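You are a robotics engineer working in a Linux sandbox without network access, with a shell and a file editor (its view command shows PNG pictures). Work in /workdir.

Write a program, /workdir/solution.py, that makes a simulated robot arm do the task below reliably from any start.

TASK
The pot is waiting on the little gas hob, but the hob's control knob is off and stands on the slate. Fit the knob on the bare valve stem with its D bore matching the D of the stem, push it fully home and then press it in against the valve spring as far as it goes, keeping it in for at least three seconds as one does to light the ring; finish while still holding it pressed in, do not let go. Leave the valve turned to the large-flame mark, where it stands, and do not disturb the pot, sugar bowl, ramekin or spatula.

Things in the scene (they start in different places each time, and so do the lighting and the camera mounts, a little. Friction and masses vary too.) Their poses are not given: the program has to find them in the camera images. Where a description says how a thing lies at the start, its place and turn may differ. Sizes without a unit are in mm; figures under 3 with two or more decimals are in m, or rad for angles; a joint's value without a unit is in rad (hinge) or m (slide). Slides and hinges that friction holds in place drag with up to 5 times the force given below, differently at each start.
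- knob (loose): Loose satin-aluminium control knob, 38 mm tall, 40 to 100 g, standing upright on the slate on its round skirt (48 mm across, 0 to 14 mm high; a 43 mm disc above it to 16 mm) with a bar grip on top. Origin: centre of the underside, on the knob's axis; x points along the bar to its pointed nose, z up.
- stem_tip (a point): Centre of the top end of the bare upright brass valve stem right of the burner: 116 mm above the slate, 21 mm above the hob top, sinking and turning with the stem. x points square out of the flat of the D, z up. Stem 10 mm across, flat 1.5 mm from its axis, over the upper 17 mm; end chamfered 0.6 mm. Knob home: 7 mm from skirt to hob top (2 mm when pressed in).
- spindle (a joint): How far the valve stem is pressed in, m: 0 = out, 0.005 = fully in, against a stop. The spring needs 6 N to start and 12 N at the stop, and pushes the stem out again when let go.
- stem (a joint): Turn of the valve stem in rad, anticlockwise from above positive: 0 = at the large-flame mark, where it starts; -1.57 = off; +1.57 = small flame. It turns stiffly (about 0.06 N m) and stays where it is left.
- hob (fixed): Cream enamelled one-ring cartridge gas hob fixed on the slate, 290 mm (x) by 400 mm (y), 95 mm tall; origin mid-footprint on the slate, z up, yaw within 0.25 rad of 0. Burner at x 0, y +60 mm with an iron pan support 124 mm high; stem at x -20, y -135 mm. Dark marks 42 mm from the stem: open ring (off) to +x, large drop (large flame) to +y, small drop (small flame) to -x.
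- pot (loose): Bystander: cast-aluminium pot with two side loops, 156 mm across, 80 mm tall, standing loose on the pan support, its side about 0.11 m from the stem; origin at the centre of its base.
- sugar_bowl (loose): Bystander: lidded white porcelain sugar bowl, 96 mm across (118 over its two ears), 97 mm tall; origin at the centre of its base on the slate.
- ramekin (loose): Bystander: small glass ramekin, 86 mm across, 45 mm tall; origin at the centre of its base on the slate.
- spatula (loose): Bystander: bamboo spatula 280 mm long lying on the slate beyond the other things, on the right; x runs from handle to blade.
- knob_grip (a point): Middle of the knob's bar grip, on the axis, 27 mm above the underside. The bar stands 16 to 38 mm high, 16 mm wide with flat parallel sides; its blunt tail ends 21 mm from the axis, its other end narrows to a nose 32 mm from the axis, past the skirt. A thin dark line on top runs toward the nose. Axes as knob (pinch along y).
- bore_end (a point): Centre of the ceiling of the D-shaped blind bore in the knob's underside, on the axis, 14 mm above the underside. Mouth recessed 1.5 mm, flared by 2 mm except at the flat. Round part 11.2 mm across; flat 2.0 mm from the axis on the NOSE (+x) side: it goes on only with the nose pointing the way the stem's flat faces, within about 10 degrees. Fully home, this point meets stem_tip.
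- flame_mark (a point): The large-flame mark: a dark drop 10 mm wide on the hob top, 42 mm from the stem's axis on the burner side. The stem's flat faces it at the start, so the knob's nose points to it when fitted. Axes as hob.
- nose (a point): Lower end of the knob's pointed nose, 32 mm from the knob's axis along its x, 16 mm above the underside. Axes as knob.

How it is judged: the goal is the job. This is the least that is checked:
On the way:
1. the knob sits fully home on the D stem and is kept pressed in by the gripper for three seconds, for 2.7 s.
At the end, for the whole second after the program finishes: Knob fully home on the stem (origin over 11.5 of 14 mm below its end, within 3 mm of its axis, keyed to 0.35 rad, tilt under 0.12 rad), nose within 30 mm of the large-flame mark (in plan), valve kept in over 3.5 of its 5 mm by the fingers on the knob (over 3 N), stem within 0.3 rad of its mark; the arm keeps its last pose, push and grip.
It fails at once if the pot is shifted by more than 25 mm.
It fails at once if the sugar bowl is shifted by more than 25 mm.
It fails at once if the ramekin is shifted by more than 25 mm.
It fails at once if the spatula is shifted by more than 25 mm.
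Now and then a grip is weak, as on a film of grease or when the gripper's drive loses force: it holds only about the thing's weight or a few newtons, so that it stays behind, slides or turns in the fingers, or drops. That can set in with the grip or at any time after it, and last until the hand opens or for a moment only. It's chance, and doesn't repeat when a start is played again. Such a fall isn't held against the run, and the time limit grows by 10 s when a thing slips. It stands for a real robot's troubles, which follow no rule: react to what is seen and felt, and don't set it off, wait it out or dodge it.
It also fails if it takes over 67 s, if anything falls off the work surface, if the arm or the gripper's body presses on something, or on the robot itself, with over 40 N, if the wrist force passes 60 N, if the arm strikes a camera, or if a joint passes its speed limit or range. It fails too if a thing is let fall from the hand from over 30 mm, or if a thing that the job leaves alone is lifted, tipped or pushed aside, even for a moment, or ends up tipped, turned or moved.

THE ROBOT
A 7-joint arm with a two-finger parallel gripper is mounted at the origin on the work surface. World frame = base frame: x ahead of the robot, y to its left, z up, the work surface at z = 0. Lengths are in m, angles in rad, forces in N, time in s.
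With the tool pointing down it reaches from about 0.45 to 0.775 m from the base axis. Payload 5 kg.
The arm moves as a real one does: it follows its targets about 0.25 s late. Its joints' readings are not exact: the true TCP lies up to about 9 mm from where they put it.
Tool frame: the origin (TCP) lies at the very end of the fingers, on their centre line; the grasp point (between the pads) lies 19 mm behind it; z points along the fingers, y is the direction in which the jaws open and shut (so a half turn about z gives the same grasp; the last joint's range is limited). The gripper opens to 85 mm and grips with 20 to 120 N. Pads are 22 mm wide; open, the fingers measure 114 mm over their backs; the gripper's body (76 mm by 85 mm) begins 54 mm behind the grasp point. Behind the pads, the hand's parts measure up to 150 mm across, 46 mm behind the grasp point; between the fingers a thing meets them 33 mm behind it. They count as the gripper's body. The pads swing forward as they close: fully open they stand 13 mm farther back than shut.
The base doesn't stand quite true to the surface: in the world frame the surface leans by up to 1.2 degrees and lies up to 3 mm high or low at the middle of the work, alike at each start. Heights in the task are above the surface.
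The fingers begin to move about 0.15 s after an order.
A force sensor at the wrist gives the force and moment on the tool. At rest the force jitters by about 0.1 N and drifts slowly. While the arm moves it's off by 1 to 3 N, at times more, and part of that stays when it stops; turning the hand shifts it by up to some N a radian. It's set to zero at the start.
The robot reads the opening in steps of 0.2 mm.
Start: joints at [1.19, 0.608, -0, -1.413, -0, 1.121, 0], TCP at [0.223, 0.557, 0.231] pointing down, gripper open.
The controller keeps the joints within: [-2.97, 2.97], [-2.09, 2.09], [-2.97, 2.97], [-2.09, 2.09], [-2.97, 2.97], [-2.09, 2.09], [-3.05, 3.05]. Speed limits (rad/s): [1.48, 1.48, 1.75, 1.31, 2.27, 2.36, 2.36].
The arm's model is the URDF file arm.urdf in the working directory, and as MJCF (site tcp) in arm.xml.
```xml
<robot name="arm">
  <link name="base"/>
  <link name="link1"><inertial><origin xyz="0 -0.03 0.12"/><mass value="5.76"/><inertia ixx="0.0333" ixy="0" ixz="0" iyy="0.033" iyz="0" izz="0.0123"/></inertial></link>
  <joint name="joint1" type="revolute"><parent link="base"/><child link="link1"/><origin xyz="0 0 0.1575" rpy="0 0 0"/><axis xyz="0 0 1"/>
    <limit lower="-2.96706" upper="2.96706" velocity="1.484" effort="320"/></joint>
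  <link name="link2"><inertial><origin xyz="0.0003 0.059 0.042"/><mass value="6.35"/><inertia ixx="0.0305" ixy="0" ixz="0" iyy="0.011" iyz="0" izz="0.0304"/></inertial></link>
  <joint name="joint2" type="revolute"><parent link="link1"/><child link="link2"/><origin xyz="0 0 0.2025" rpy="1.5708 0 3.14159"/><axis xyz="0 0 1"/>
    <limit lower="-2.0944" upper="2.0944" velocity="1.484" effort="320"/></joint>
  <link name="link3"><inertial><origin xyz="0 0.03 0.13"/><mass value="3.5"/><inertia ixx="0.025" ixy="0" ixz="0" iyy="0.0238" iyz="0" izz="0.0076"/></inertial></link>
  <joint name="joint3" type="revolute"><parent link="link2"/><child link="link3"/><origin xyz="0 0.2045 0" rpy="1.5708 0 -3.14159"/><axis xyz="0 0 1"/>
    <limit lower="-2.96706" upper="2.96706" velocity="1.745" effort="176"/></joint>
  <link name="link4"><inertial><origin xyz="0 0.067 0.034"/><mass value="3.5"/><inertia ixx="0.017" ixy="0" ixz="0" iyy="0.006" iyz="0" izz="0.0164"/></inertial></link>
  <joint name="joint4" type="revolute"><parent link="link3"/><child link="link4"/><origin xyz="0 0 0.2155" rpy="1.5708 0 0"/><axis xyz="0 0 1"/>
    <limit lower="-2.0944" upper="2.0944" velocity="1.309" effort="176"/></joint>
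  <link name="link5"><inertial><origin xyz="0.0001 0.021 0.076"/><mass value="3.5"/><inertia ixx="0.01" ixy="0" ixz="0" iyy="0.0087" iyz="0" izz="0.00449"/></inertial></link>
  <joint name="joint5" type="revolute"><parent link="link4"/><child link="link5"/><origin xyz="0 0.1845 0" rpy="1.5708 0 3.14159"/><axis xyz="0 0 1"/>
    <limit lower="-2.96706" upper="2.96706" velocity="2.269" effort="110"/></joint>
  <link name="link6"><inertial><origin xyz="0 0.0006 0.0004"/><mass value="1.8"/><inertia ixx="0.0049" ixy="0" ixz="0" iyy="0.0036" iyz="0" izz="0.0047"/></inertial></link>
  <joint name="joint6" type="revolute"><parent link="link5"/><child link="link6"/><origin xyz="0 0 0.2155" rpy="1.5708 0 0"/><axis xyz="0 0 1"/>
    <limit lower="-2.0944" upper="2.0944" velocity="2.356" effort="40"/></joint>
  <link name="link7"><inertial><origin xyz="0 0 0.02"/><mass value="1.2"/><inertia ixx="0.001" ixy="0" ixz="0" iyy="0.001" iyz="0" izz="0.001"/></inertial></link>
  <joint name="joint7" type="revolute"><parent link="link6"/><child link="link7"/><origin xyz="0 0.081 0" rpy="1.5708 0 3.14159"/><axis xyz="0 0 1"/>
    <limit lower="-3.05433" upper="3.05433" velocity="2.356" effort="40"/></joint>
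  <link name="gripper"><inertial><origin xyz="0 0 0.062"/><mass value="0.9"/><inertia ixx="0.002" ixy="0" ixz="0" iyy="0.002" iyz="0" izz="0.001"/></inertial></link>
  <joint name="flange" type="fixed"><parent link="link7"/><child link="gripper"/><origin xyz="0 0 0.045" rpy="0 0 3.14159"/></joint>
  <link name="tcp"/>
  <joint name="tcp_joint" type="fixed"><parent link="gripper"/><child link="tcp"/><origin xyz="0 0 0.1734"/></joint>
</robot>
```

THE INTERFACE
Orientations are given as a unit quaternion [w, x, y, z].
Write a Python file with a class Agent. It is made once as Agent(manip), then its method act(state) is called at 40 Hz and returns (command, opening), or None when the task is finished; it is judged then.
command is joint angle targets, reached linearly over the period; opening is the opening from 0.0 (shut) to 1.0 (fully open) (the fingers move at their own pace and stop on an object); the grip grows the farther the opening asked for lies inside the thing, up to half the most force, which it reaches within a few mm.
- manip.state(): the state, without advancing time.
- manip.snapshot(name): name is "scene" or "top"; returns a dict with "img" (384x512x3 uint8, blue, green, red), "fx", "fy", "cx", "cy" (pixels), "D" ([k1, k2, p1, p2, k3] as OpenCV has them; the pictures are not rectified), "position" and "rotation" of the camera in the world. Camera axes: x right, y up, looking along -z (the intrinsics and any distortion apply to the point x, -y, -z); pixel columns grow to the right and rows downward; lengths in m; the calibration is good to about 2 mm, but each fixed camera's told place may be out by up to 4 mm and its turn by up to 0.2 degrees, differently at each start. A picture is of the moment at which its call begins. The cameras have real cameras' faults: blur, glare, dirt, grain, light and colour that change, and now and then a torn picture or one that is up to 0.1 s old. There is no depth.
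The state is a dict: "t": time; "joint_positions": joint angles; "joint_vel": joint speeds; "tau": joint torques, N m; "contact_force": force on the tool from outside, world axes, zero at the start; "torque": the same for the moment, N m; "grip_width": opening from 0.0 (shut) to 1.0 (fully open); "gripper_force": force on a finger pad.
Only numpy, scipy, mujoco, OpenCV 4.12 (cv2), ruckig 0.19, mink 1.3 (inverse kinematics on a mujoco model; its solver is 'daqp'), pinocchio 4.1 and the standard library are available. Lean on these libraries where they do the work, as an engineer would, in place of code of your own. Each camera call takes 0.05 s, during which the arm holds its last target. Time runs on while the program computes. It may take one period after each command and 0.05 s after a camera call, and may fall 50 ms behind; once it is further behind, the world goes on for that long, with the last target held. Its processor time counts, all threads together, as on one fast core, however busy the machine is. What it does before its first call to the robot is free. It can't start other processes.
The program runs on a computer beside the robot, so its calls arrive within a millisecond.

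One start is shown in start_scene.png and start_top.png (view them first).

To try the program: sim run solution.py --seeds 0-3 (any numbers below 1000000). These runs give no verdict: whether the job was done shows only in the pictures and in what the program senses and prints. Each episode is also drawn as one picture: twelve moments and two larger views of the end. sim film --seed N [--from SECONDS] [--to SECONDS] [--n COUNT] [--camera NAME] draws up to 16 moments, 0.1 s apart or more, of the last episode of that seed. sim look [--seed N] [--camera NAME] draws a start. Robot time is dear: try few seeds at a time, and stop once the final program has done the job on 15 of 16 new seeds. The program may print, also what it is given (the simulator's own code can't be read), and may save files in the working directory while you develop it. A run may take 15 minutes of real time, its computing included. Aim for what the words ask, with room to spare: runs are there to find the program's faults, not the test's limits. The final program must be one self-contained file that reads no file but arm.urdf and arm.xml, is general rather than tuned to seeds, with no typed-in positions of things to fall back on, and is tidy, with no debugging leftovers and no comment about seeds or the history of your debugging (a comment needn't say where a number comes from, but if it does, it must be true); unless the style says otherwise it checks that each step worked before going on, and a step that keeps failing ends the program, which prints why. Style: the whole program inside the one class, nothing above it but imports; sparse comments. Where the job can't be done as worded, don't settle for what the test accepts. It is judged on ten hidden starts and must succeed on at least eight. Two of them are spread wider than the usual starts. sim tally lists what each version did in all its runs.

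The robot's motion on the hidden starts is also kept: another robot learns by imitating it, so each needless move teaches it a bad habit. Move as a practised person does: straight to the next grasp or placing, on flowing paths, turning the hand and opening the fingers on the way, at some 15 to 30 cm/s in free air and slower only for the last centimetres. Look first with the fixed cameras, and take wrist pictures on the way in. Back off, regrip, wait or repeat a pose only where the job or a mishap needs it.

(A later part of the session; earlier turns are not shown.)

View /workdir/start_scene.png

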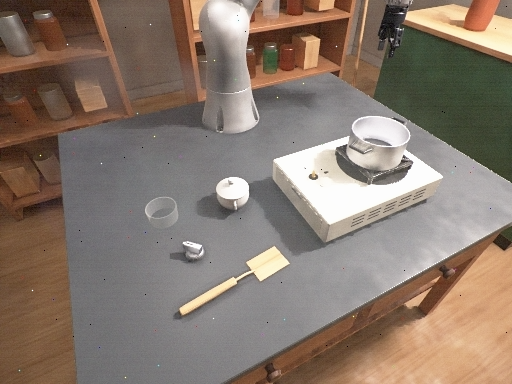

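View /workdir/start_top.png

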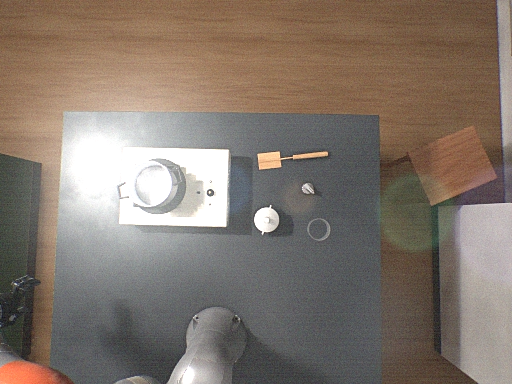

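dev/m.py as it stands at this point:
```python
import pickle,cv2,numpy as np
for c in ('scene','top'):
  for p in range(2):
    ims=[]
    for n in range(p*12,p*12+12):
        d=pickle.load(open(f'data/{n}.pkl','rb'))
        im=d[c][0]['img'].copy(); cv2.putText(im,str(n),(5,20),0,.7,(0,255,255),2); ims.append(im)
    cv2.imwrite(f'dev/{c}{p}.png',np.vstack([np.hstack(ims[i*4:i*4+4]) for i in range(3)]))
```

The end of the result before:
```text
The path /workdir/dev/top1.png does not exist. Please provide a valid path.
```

```bash
cd /workdir; n=4; for f in $(ls -tr data/s*.pkl); do mv $f data/$n.pkl; n=$((n+1)); done; python dev/m.py
```

View /workdir/dev/scene0.png

View /workdir/dev/top0.png

View /workdir/dev/scene1.png

View /workdir/dev/top1.png

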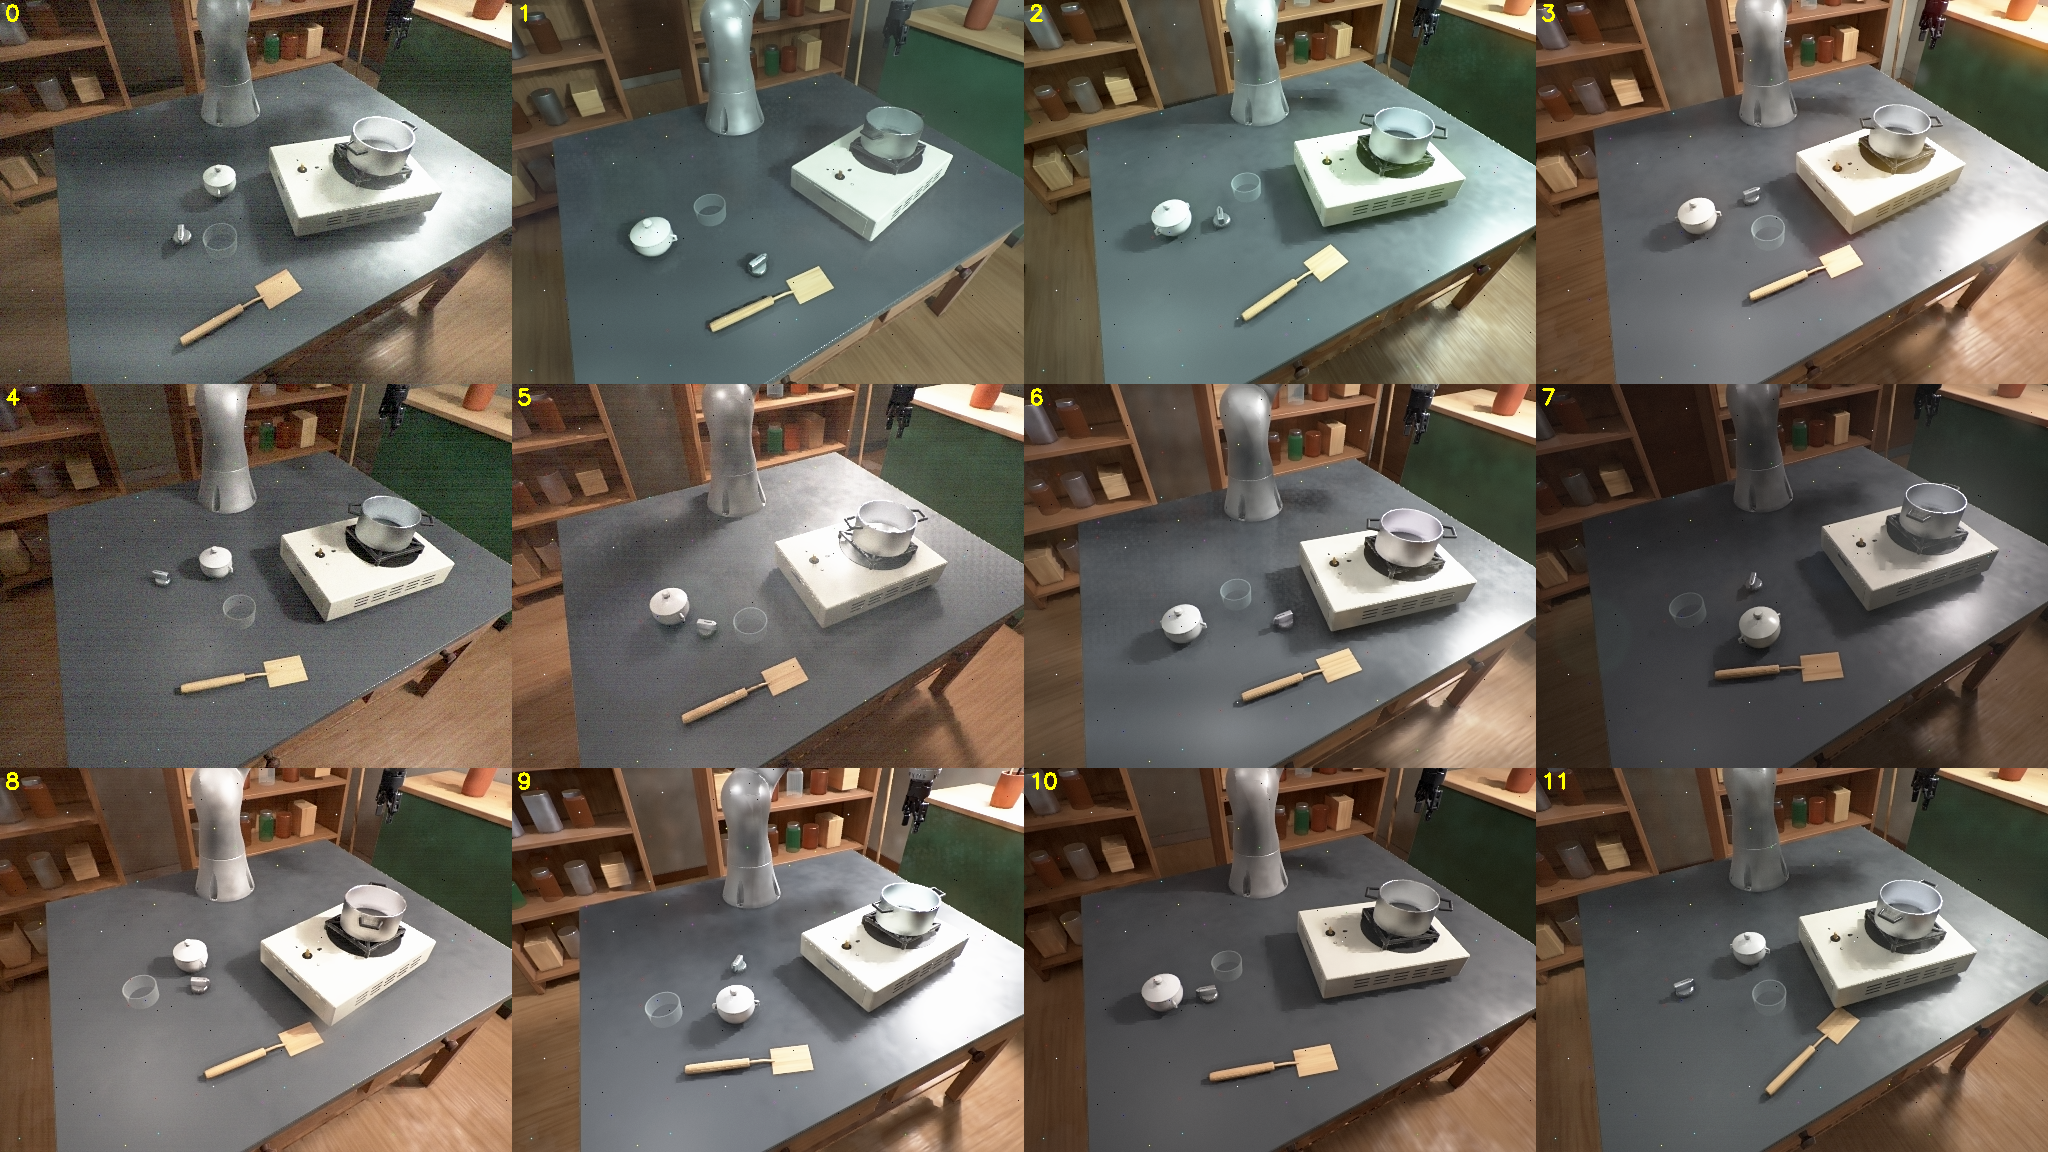

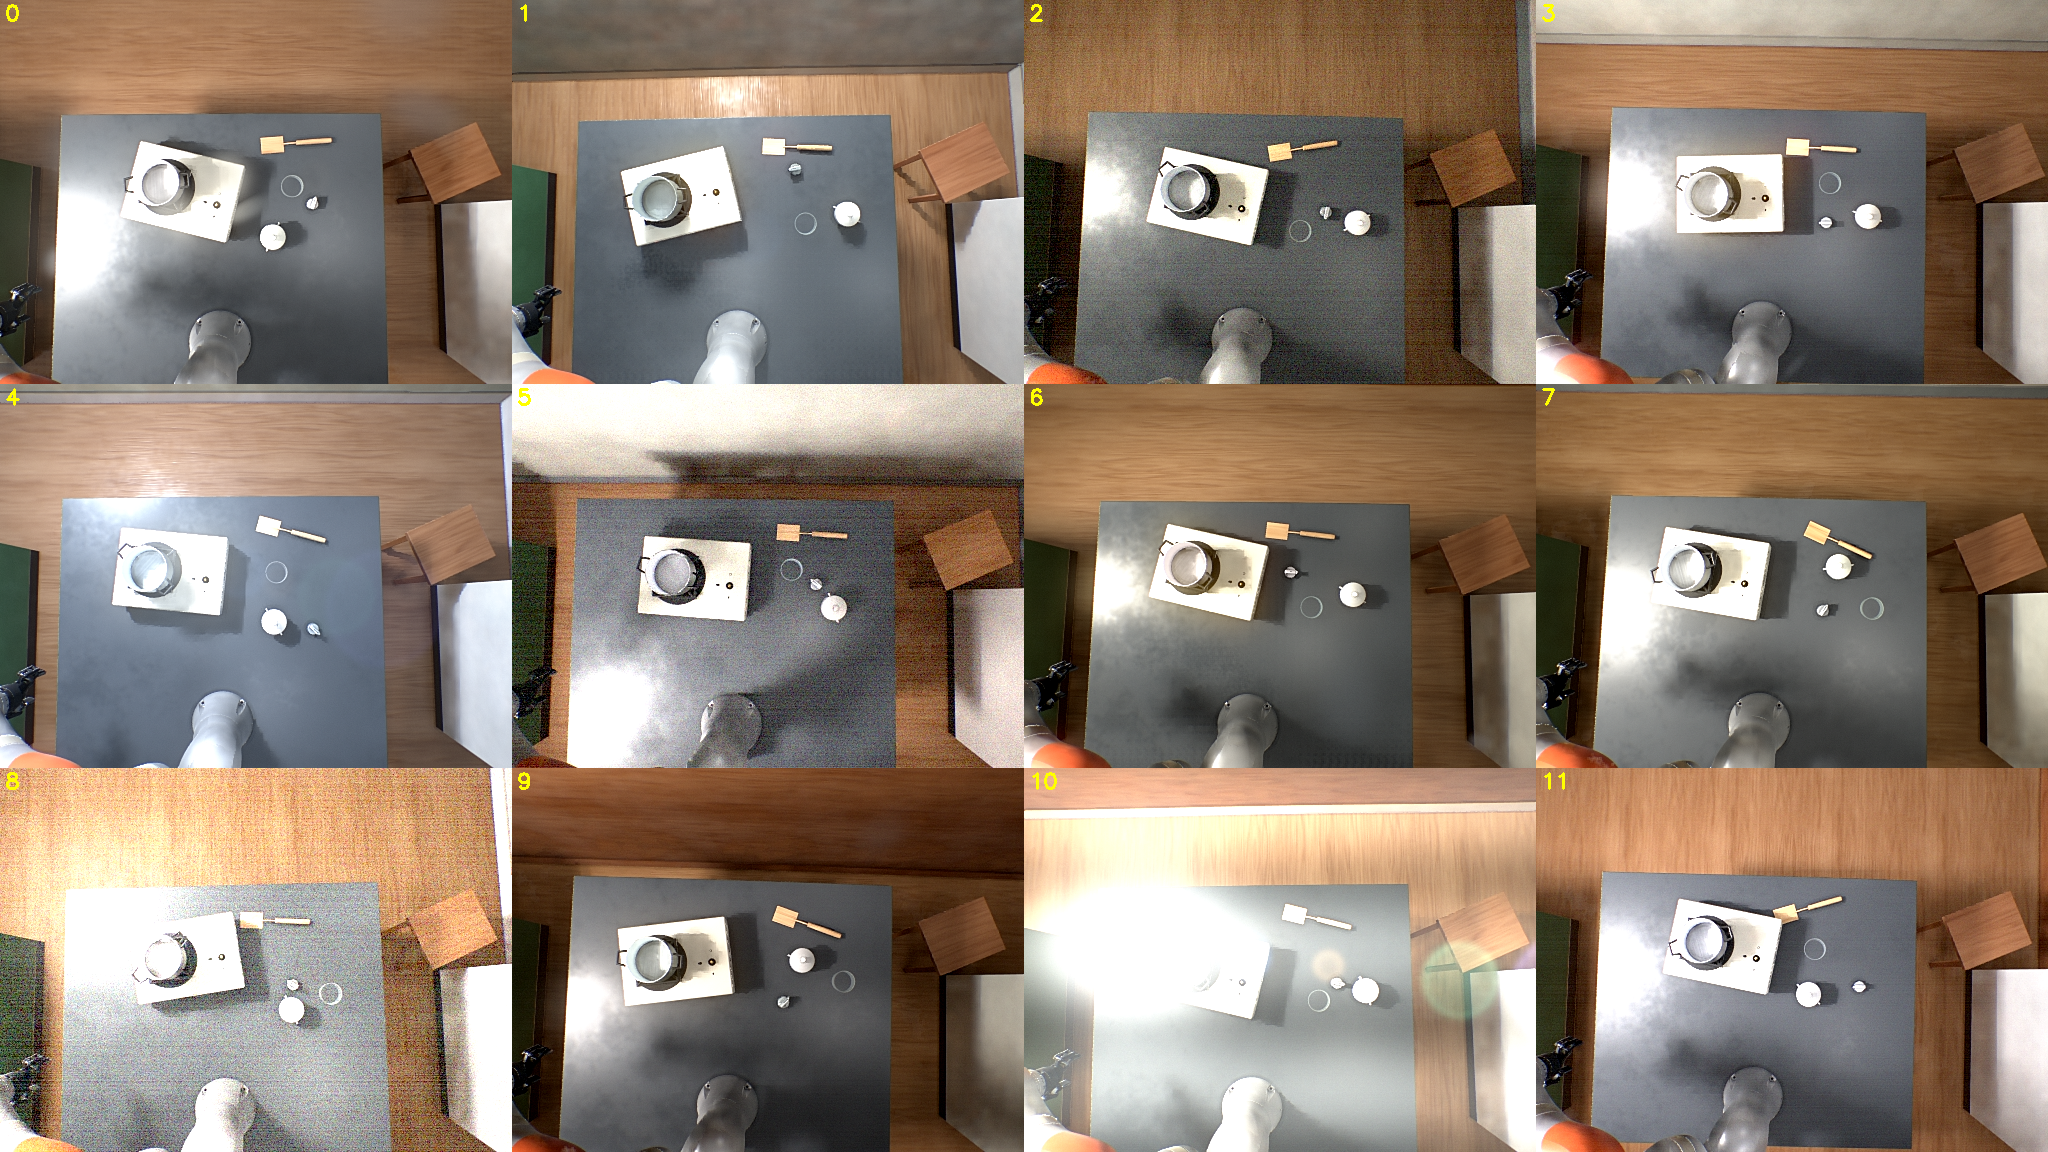

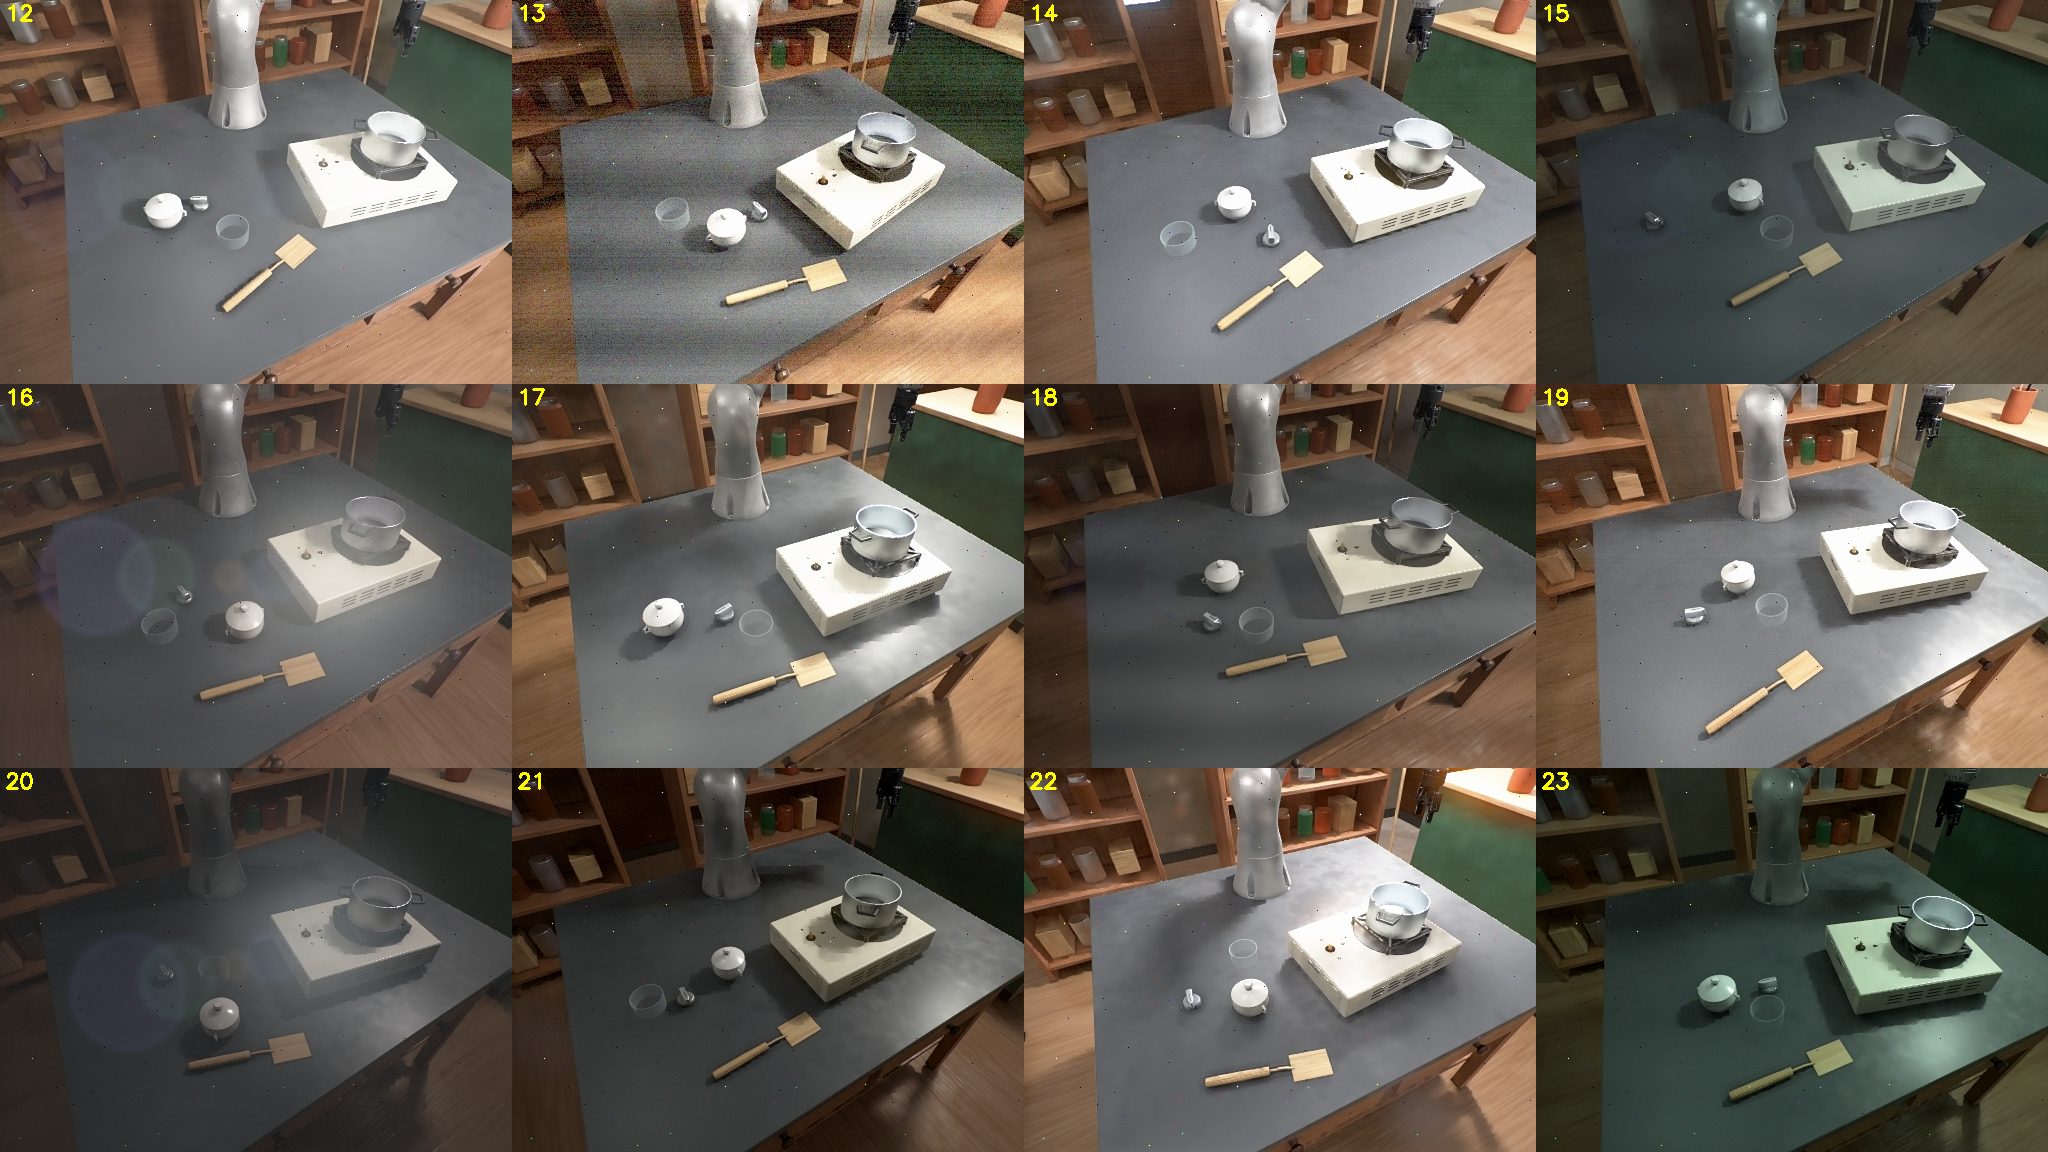

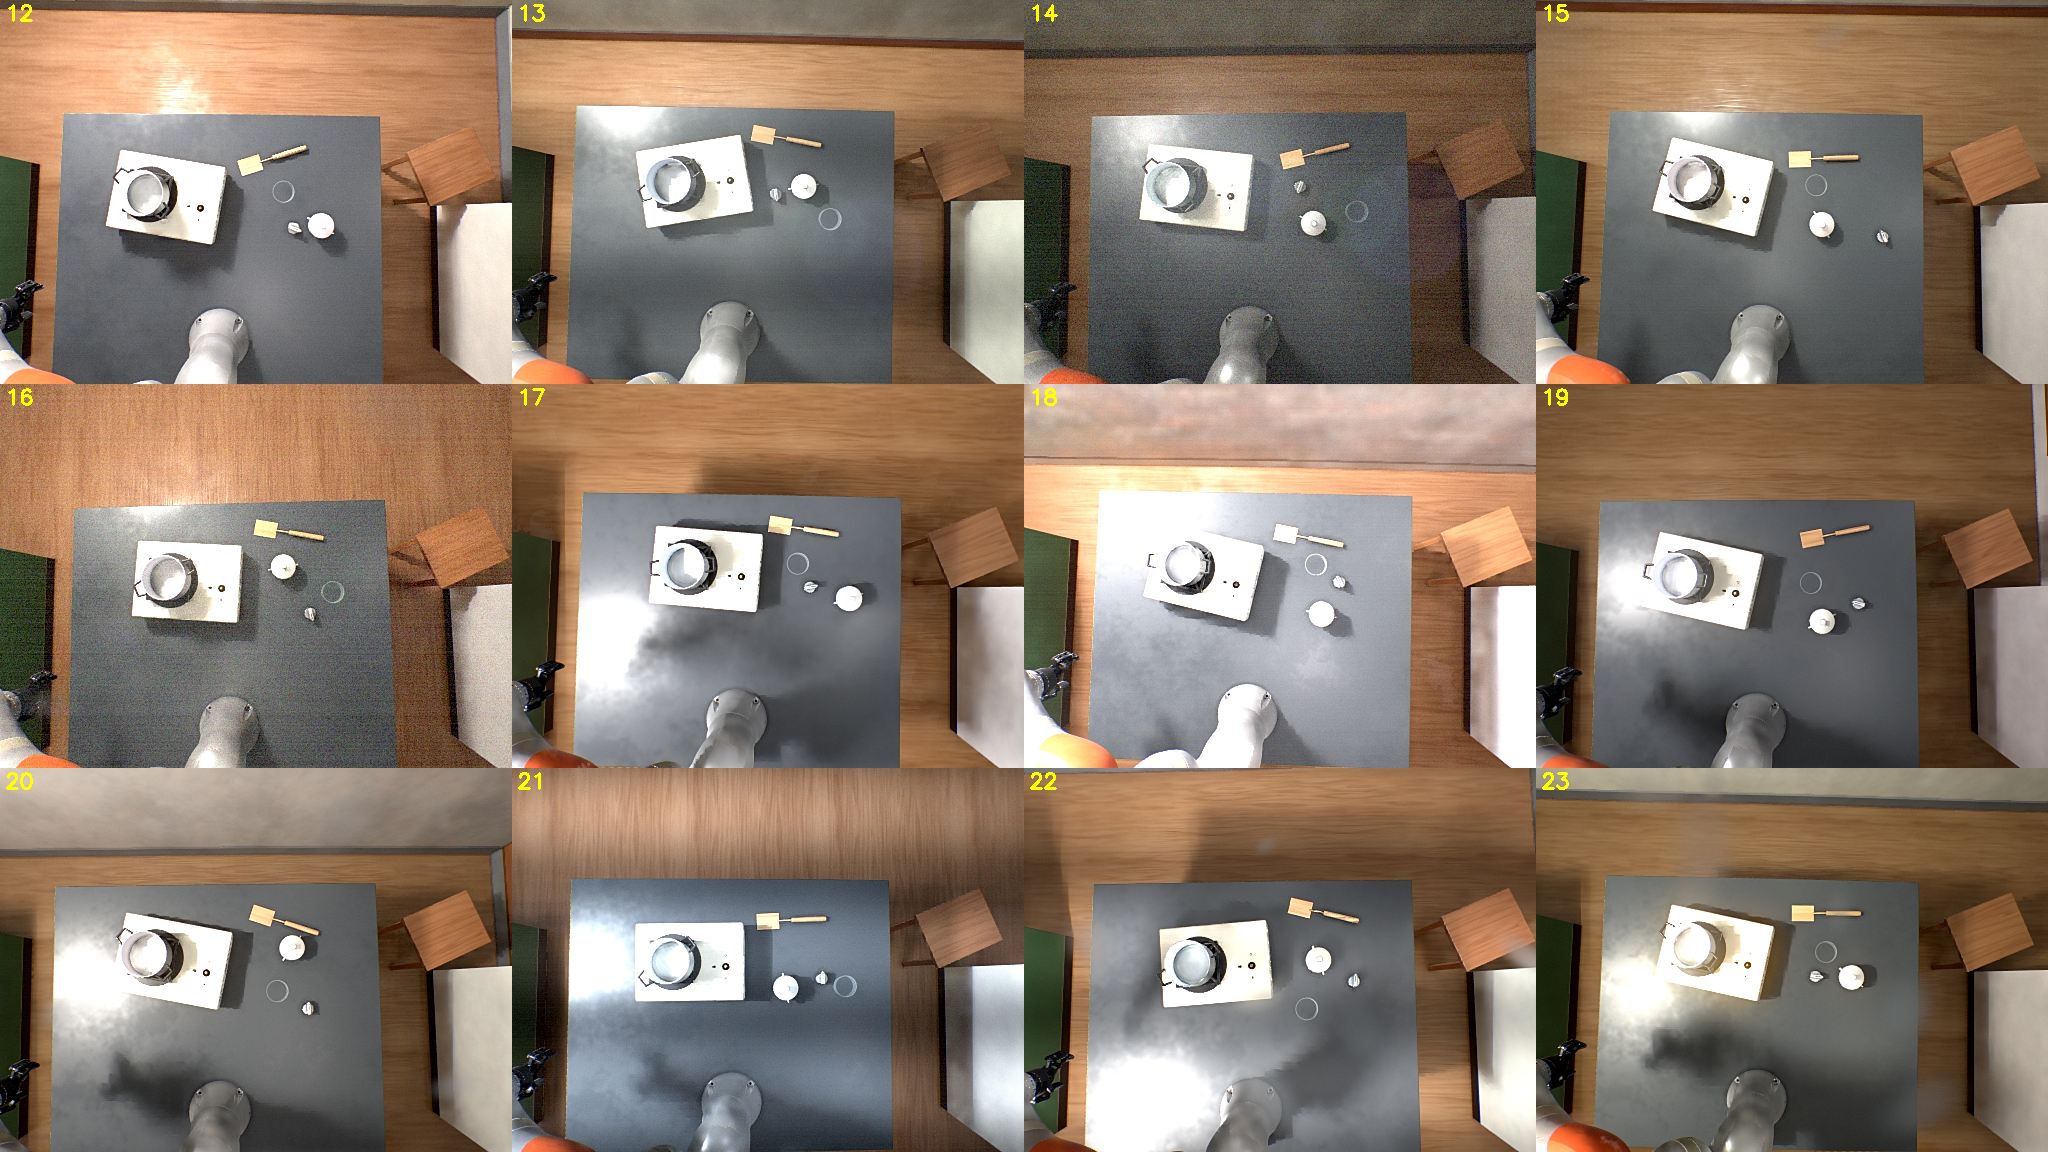

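```bash
cd /workdir; cat > dev/c.py <<'E'
import pickle,cv2,numpy as np
from scipy.spatial.transform import Rotation as Ro
KT=[(313,203),(283,169),(302,212),(290,222),(314,246),(304,200),(267,188),(287,226),(293,217),(272,233),(314,215),(324,218),(294,228),(263,194),(276,187),(347,237),(310,230),(299,203),(315,198),(323,219),(308,240),(310,209),(330,213),(280,208)]
ST=[(217,205),(204,192),(217,209),(230,198),(206,196),(218,202),(217,200),(209,199),(222,189),(200,194),(218,215),(220,190),(200,208),(218,181),(207,196),(210,200),(221,204),(229,193),(213,201),(199,210),(207,204),(214,199),(228,197),(211,197)]
def load(n): return pickle.load(open(f'/workdir/data/{n}.pkl','rb'))
def Rm(s): q=s['rotation']; return Ro.from_quat([*q[1:],q[0]]).as_matrix()@np.diag([1,-1,-1])
def K(s): return np.array([[s['fx'],0,s['cx']],[0,s['fy'],s['cy']],[0,0,1]])
def proj(s,P):
    P=(np.asarray(P,float).reshape(-1,3)-s['position'])@Rm(s)
    return cv2.projectPoints(P,np.zeros(3),np.zeros(3),K(s),s['D'])[0].reshape(-1,2)
def back(s,uv,z):
    n=cv2.undistortPoints(np.array([[uv]],float),K(s),s['D']).ravel()
    d=Rm(s)@[*n,1]; return s['position']+d*(z-s['position'][2])/d[2]
def avg(l): return np.mean([x['img'] for x in l],0).astype(np.float32)
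def crop(im,uv,r,k):
    c=cv2.getRectSubPix(im,(2*r,2*r),(float(int(uv[0]))+.5,float(int(uv[1]))+.5)); lo,hi=np.percentile(c,[.5,99.5])
    return cv2.resize(np.clip((c-lo)/(hi-lo)*255,0,255).astype(np.uint8),None,fx=k,fy=k,interpolation=cv2.INTER_CUBIC)
if __name__=='__main__':
  for nm,T,z,r,k in(('knob',KT,.02,16,8),('stem',ST,.1,21,6)):
    t=[]
    for n in range(24):
        d=load(n); P=back(d['top'][0],T[n],z); print(nm,n,P.round(3))
        im=np.hstack([crop(avg(d['top']),T[n],r,k),crop(avg(d['scene']),proj(d['scene'][0],P)[0],r,k)])
        cv2.putText(im,str(n),(5,20),0,.7,(0,255,255),2); t.append(im)
    cv2.imwrite(f'dev/{nm}.png',np.vstack([np.hstack(t[i*4:i*4+4]) for i in range(6)]))
E
python dev/c.py
```

View /workdir/dev/knob.png

View /workdir/dev/stem.png

```text
knob 0 [ 0.537 -0.363  0.02 ]
knob 1 [ 0.67  -0.238  0.02 ]
knob 2 [ 0.506 -0.325  0.02 ]
knob 3 [ 0.444 -0.25   0.02 ]
knob 4 [ 0.354 -0.363  0.02 ]
knob 5 [ 0.553 -0.332  0.02 ]
knob 6 [ 0.602 -0.165  0.02 ]
knob 7 [ 0.447 -0.24   0.02 ]
knob 8 [ 0.484 -0.279  0.02 ]
knob 9 [ 0.416 -0.215  0.02 ]
knob 10 [ 0.486 -0.348  0.02 ]
knob 11 [ 0.457 -0.419  0.02 ]
knob 12 [ 0.439 -0.29   0.02 ]
knob 13 [ 0.547 -0.167  0.02 ]
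knob 14 [ 0.594 -0.209  0.02 ]
knob 15 [ 0.395 -0.478  0.02 ]
knob 16 [ 0.436 -0.33   0.02 ]
knob 17 [ 0.524 -0.281  0.02 ]
knob 18 [ 0.538 -0.351  0.02 ]
knob 19 [ 0.48  -0.406  0.02 ]
knob 20 [ 0.399 -0.348  0.02 ]
knob 21 [ 0.496 -0.367  0.02 ]
knob 22 [ 0.491 -0.405  0.02 ]
knob 23 [ 0.499 -0.232  0.02 ]
stem 0 [ 0.53  -0.001  0.1  ]
stem 1 [0.579 0.063 0.1  ]
stem 2 [0.512 0.002 0.1  ]
stem 3 [ 0.532 -0.019  0.1  ]
stem 4 [0.553 0.045 0.1  ]
stem 5 [ 0.541 -0.005  0.1  ]
stem 6 [0.548 0.021 0.1  ]
stem 7 [0.54  0.053 0.1  ]
stem 8 [ 0.596 -0.01   0.1  ]
stem 9 [0.56  0.058 0.1  ]
stem 10 [0.489 0.021 0.1  ]
stem 11 [ 0.557 -0.011  0.1  ]
stem 12 [0.515 0.065 0.1  ]
stem 13 [0.59  0.001 0.1  ]
stem 14 [0.559 0.052 0.1  ]
stem 15 [0.53  0.053 0.1  ]
stem 16 [0.543 0.007 0.1  ]
stem 17 [ 0.556 -0.015  0.1  ]
stem 18 [0.516 0.039 0.1  ]
stem 19 [0.515 0.068 0.1  ]
stem 20 [0.546 0.032 0.1  ]
stem 21 [0.536 0.005 0.1  ]
stem 22 [ 0.553 -0.021  0.1  ]
stem 23 [0.537 0.033 0.1  ]
```

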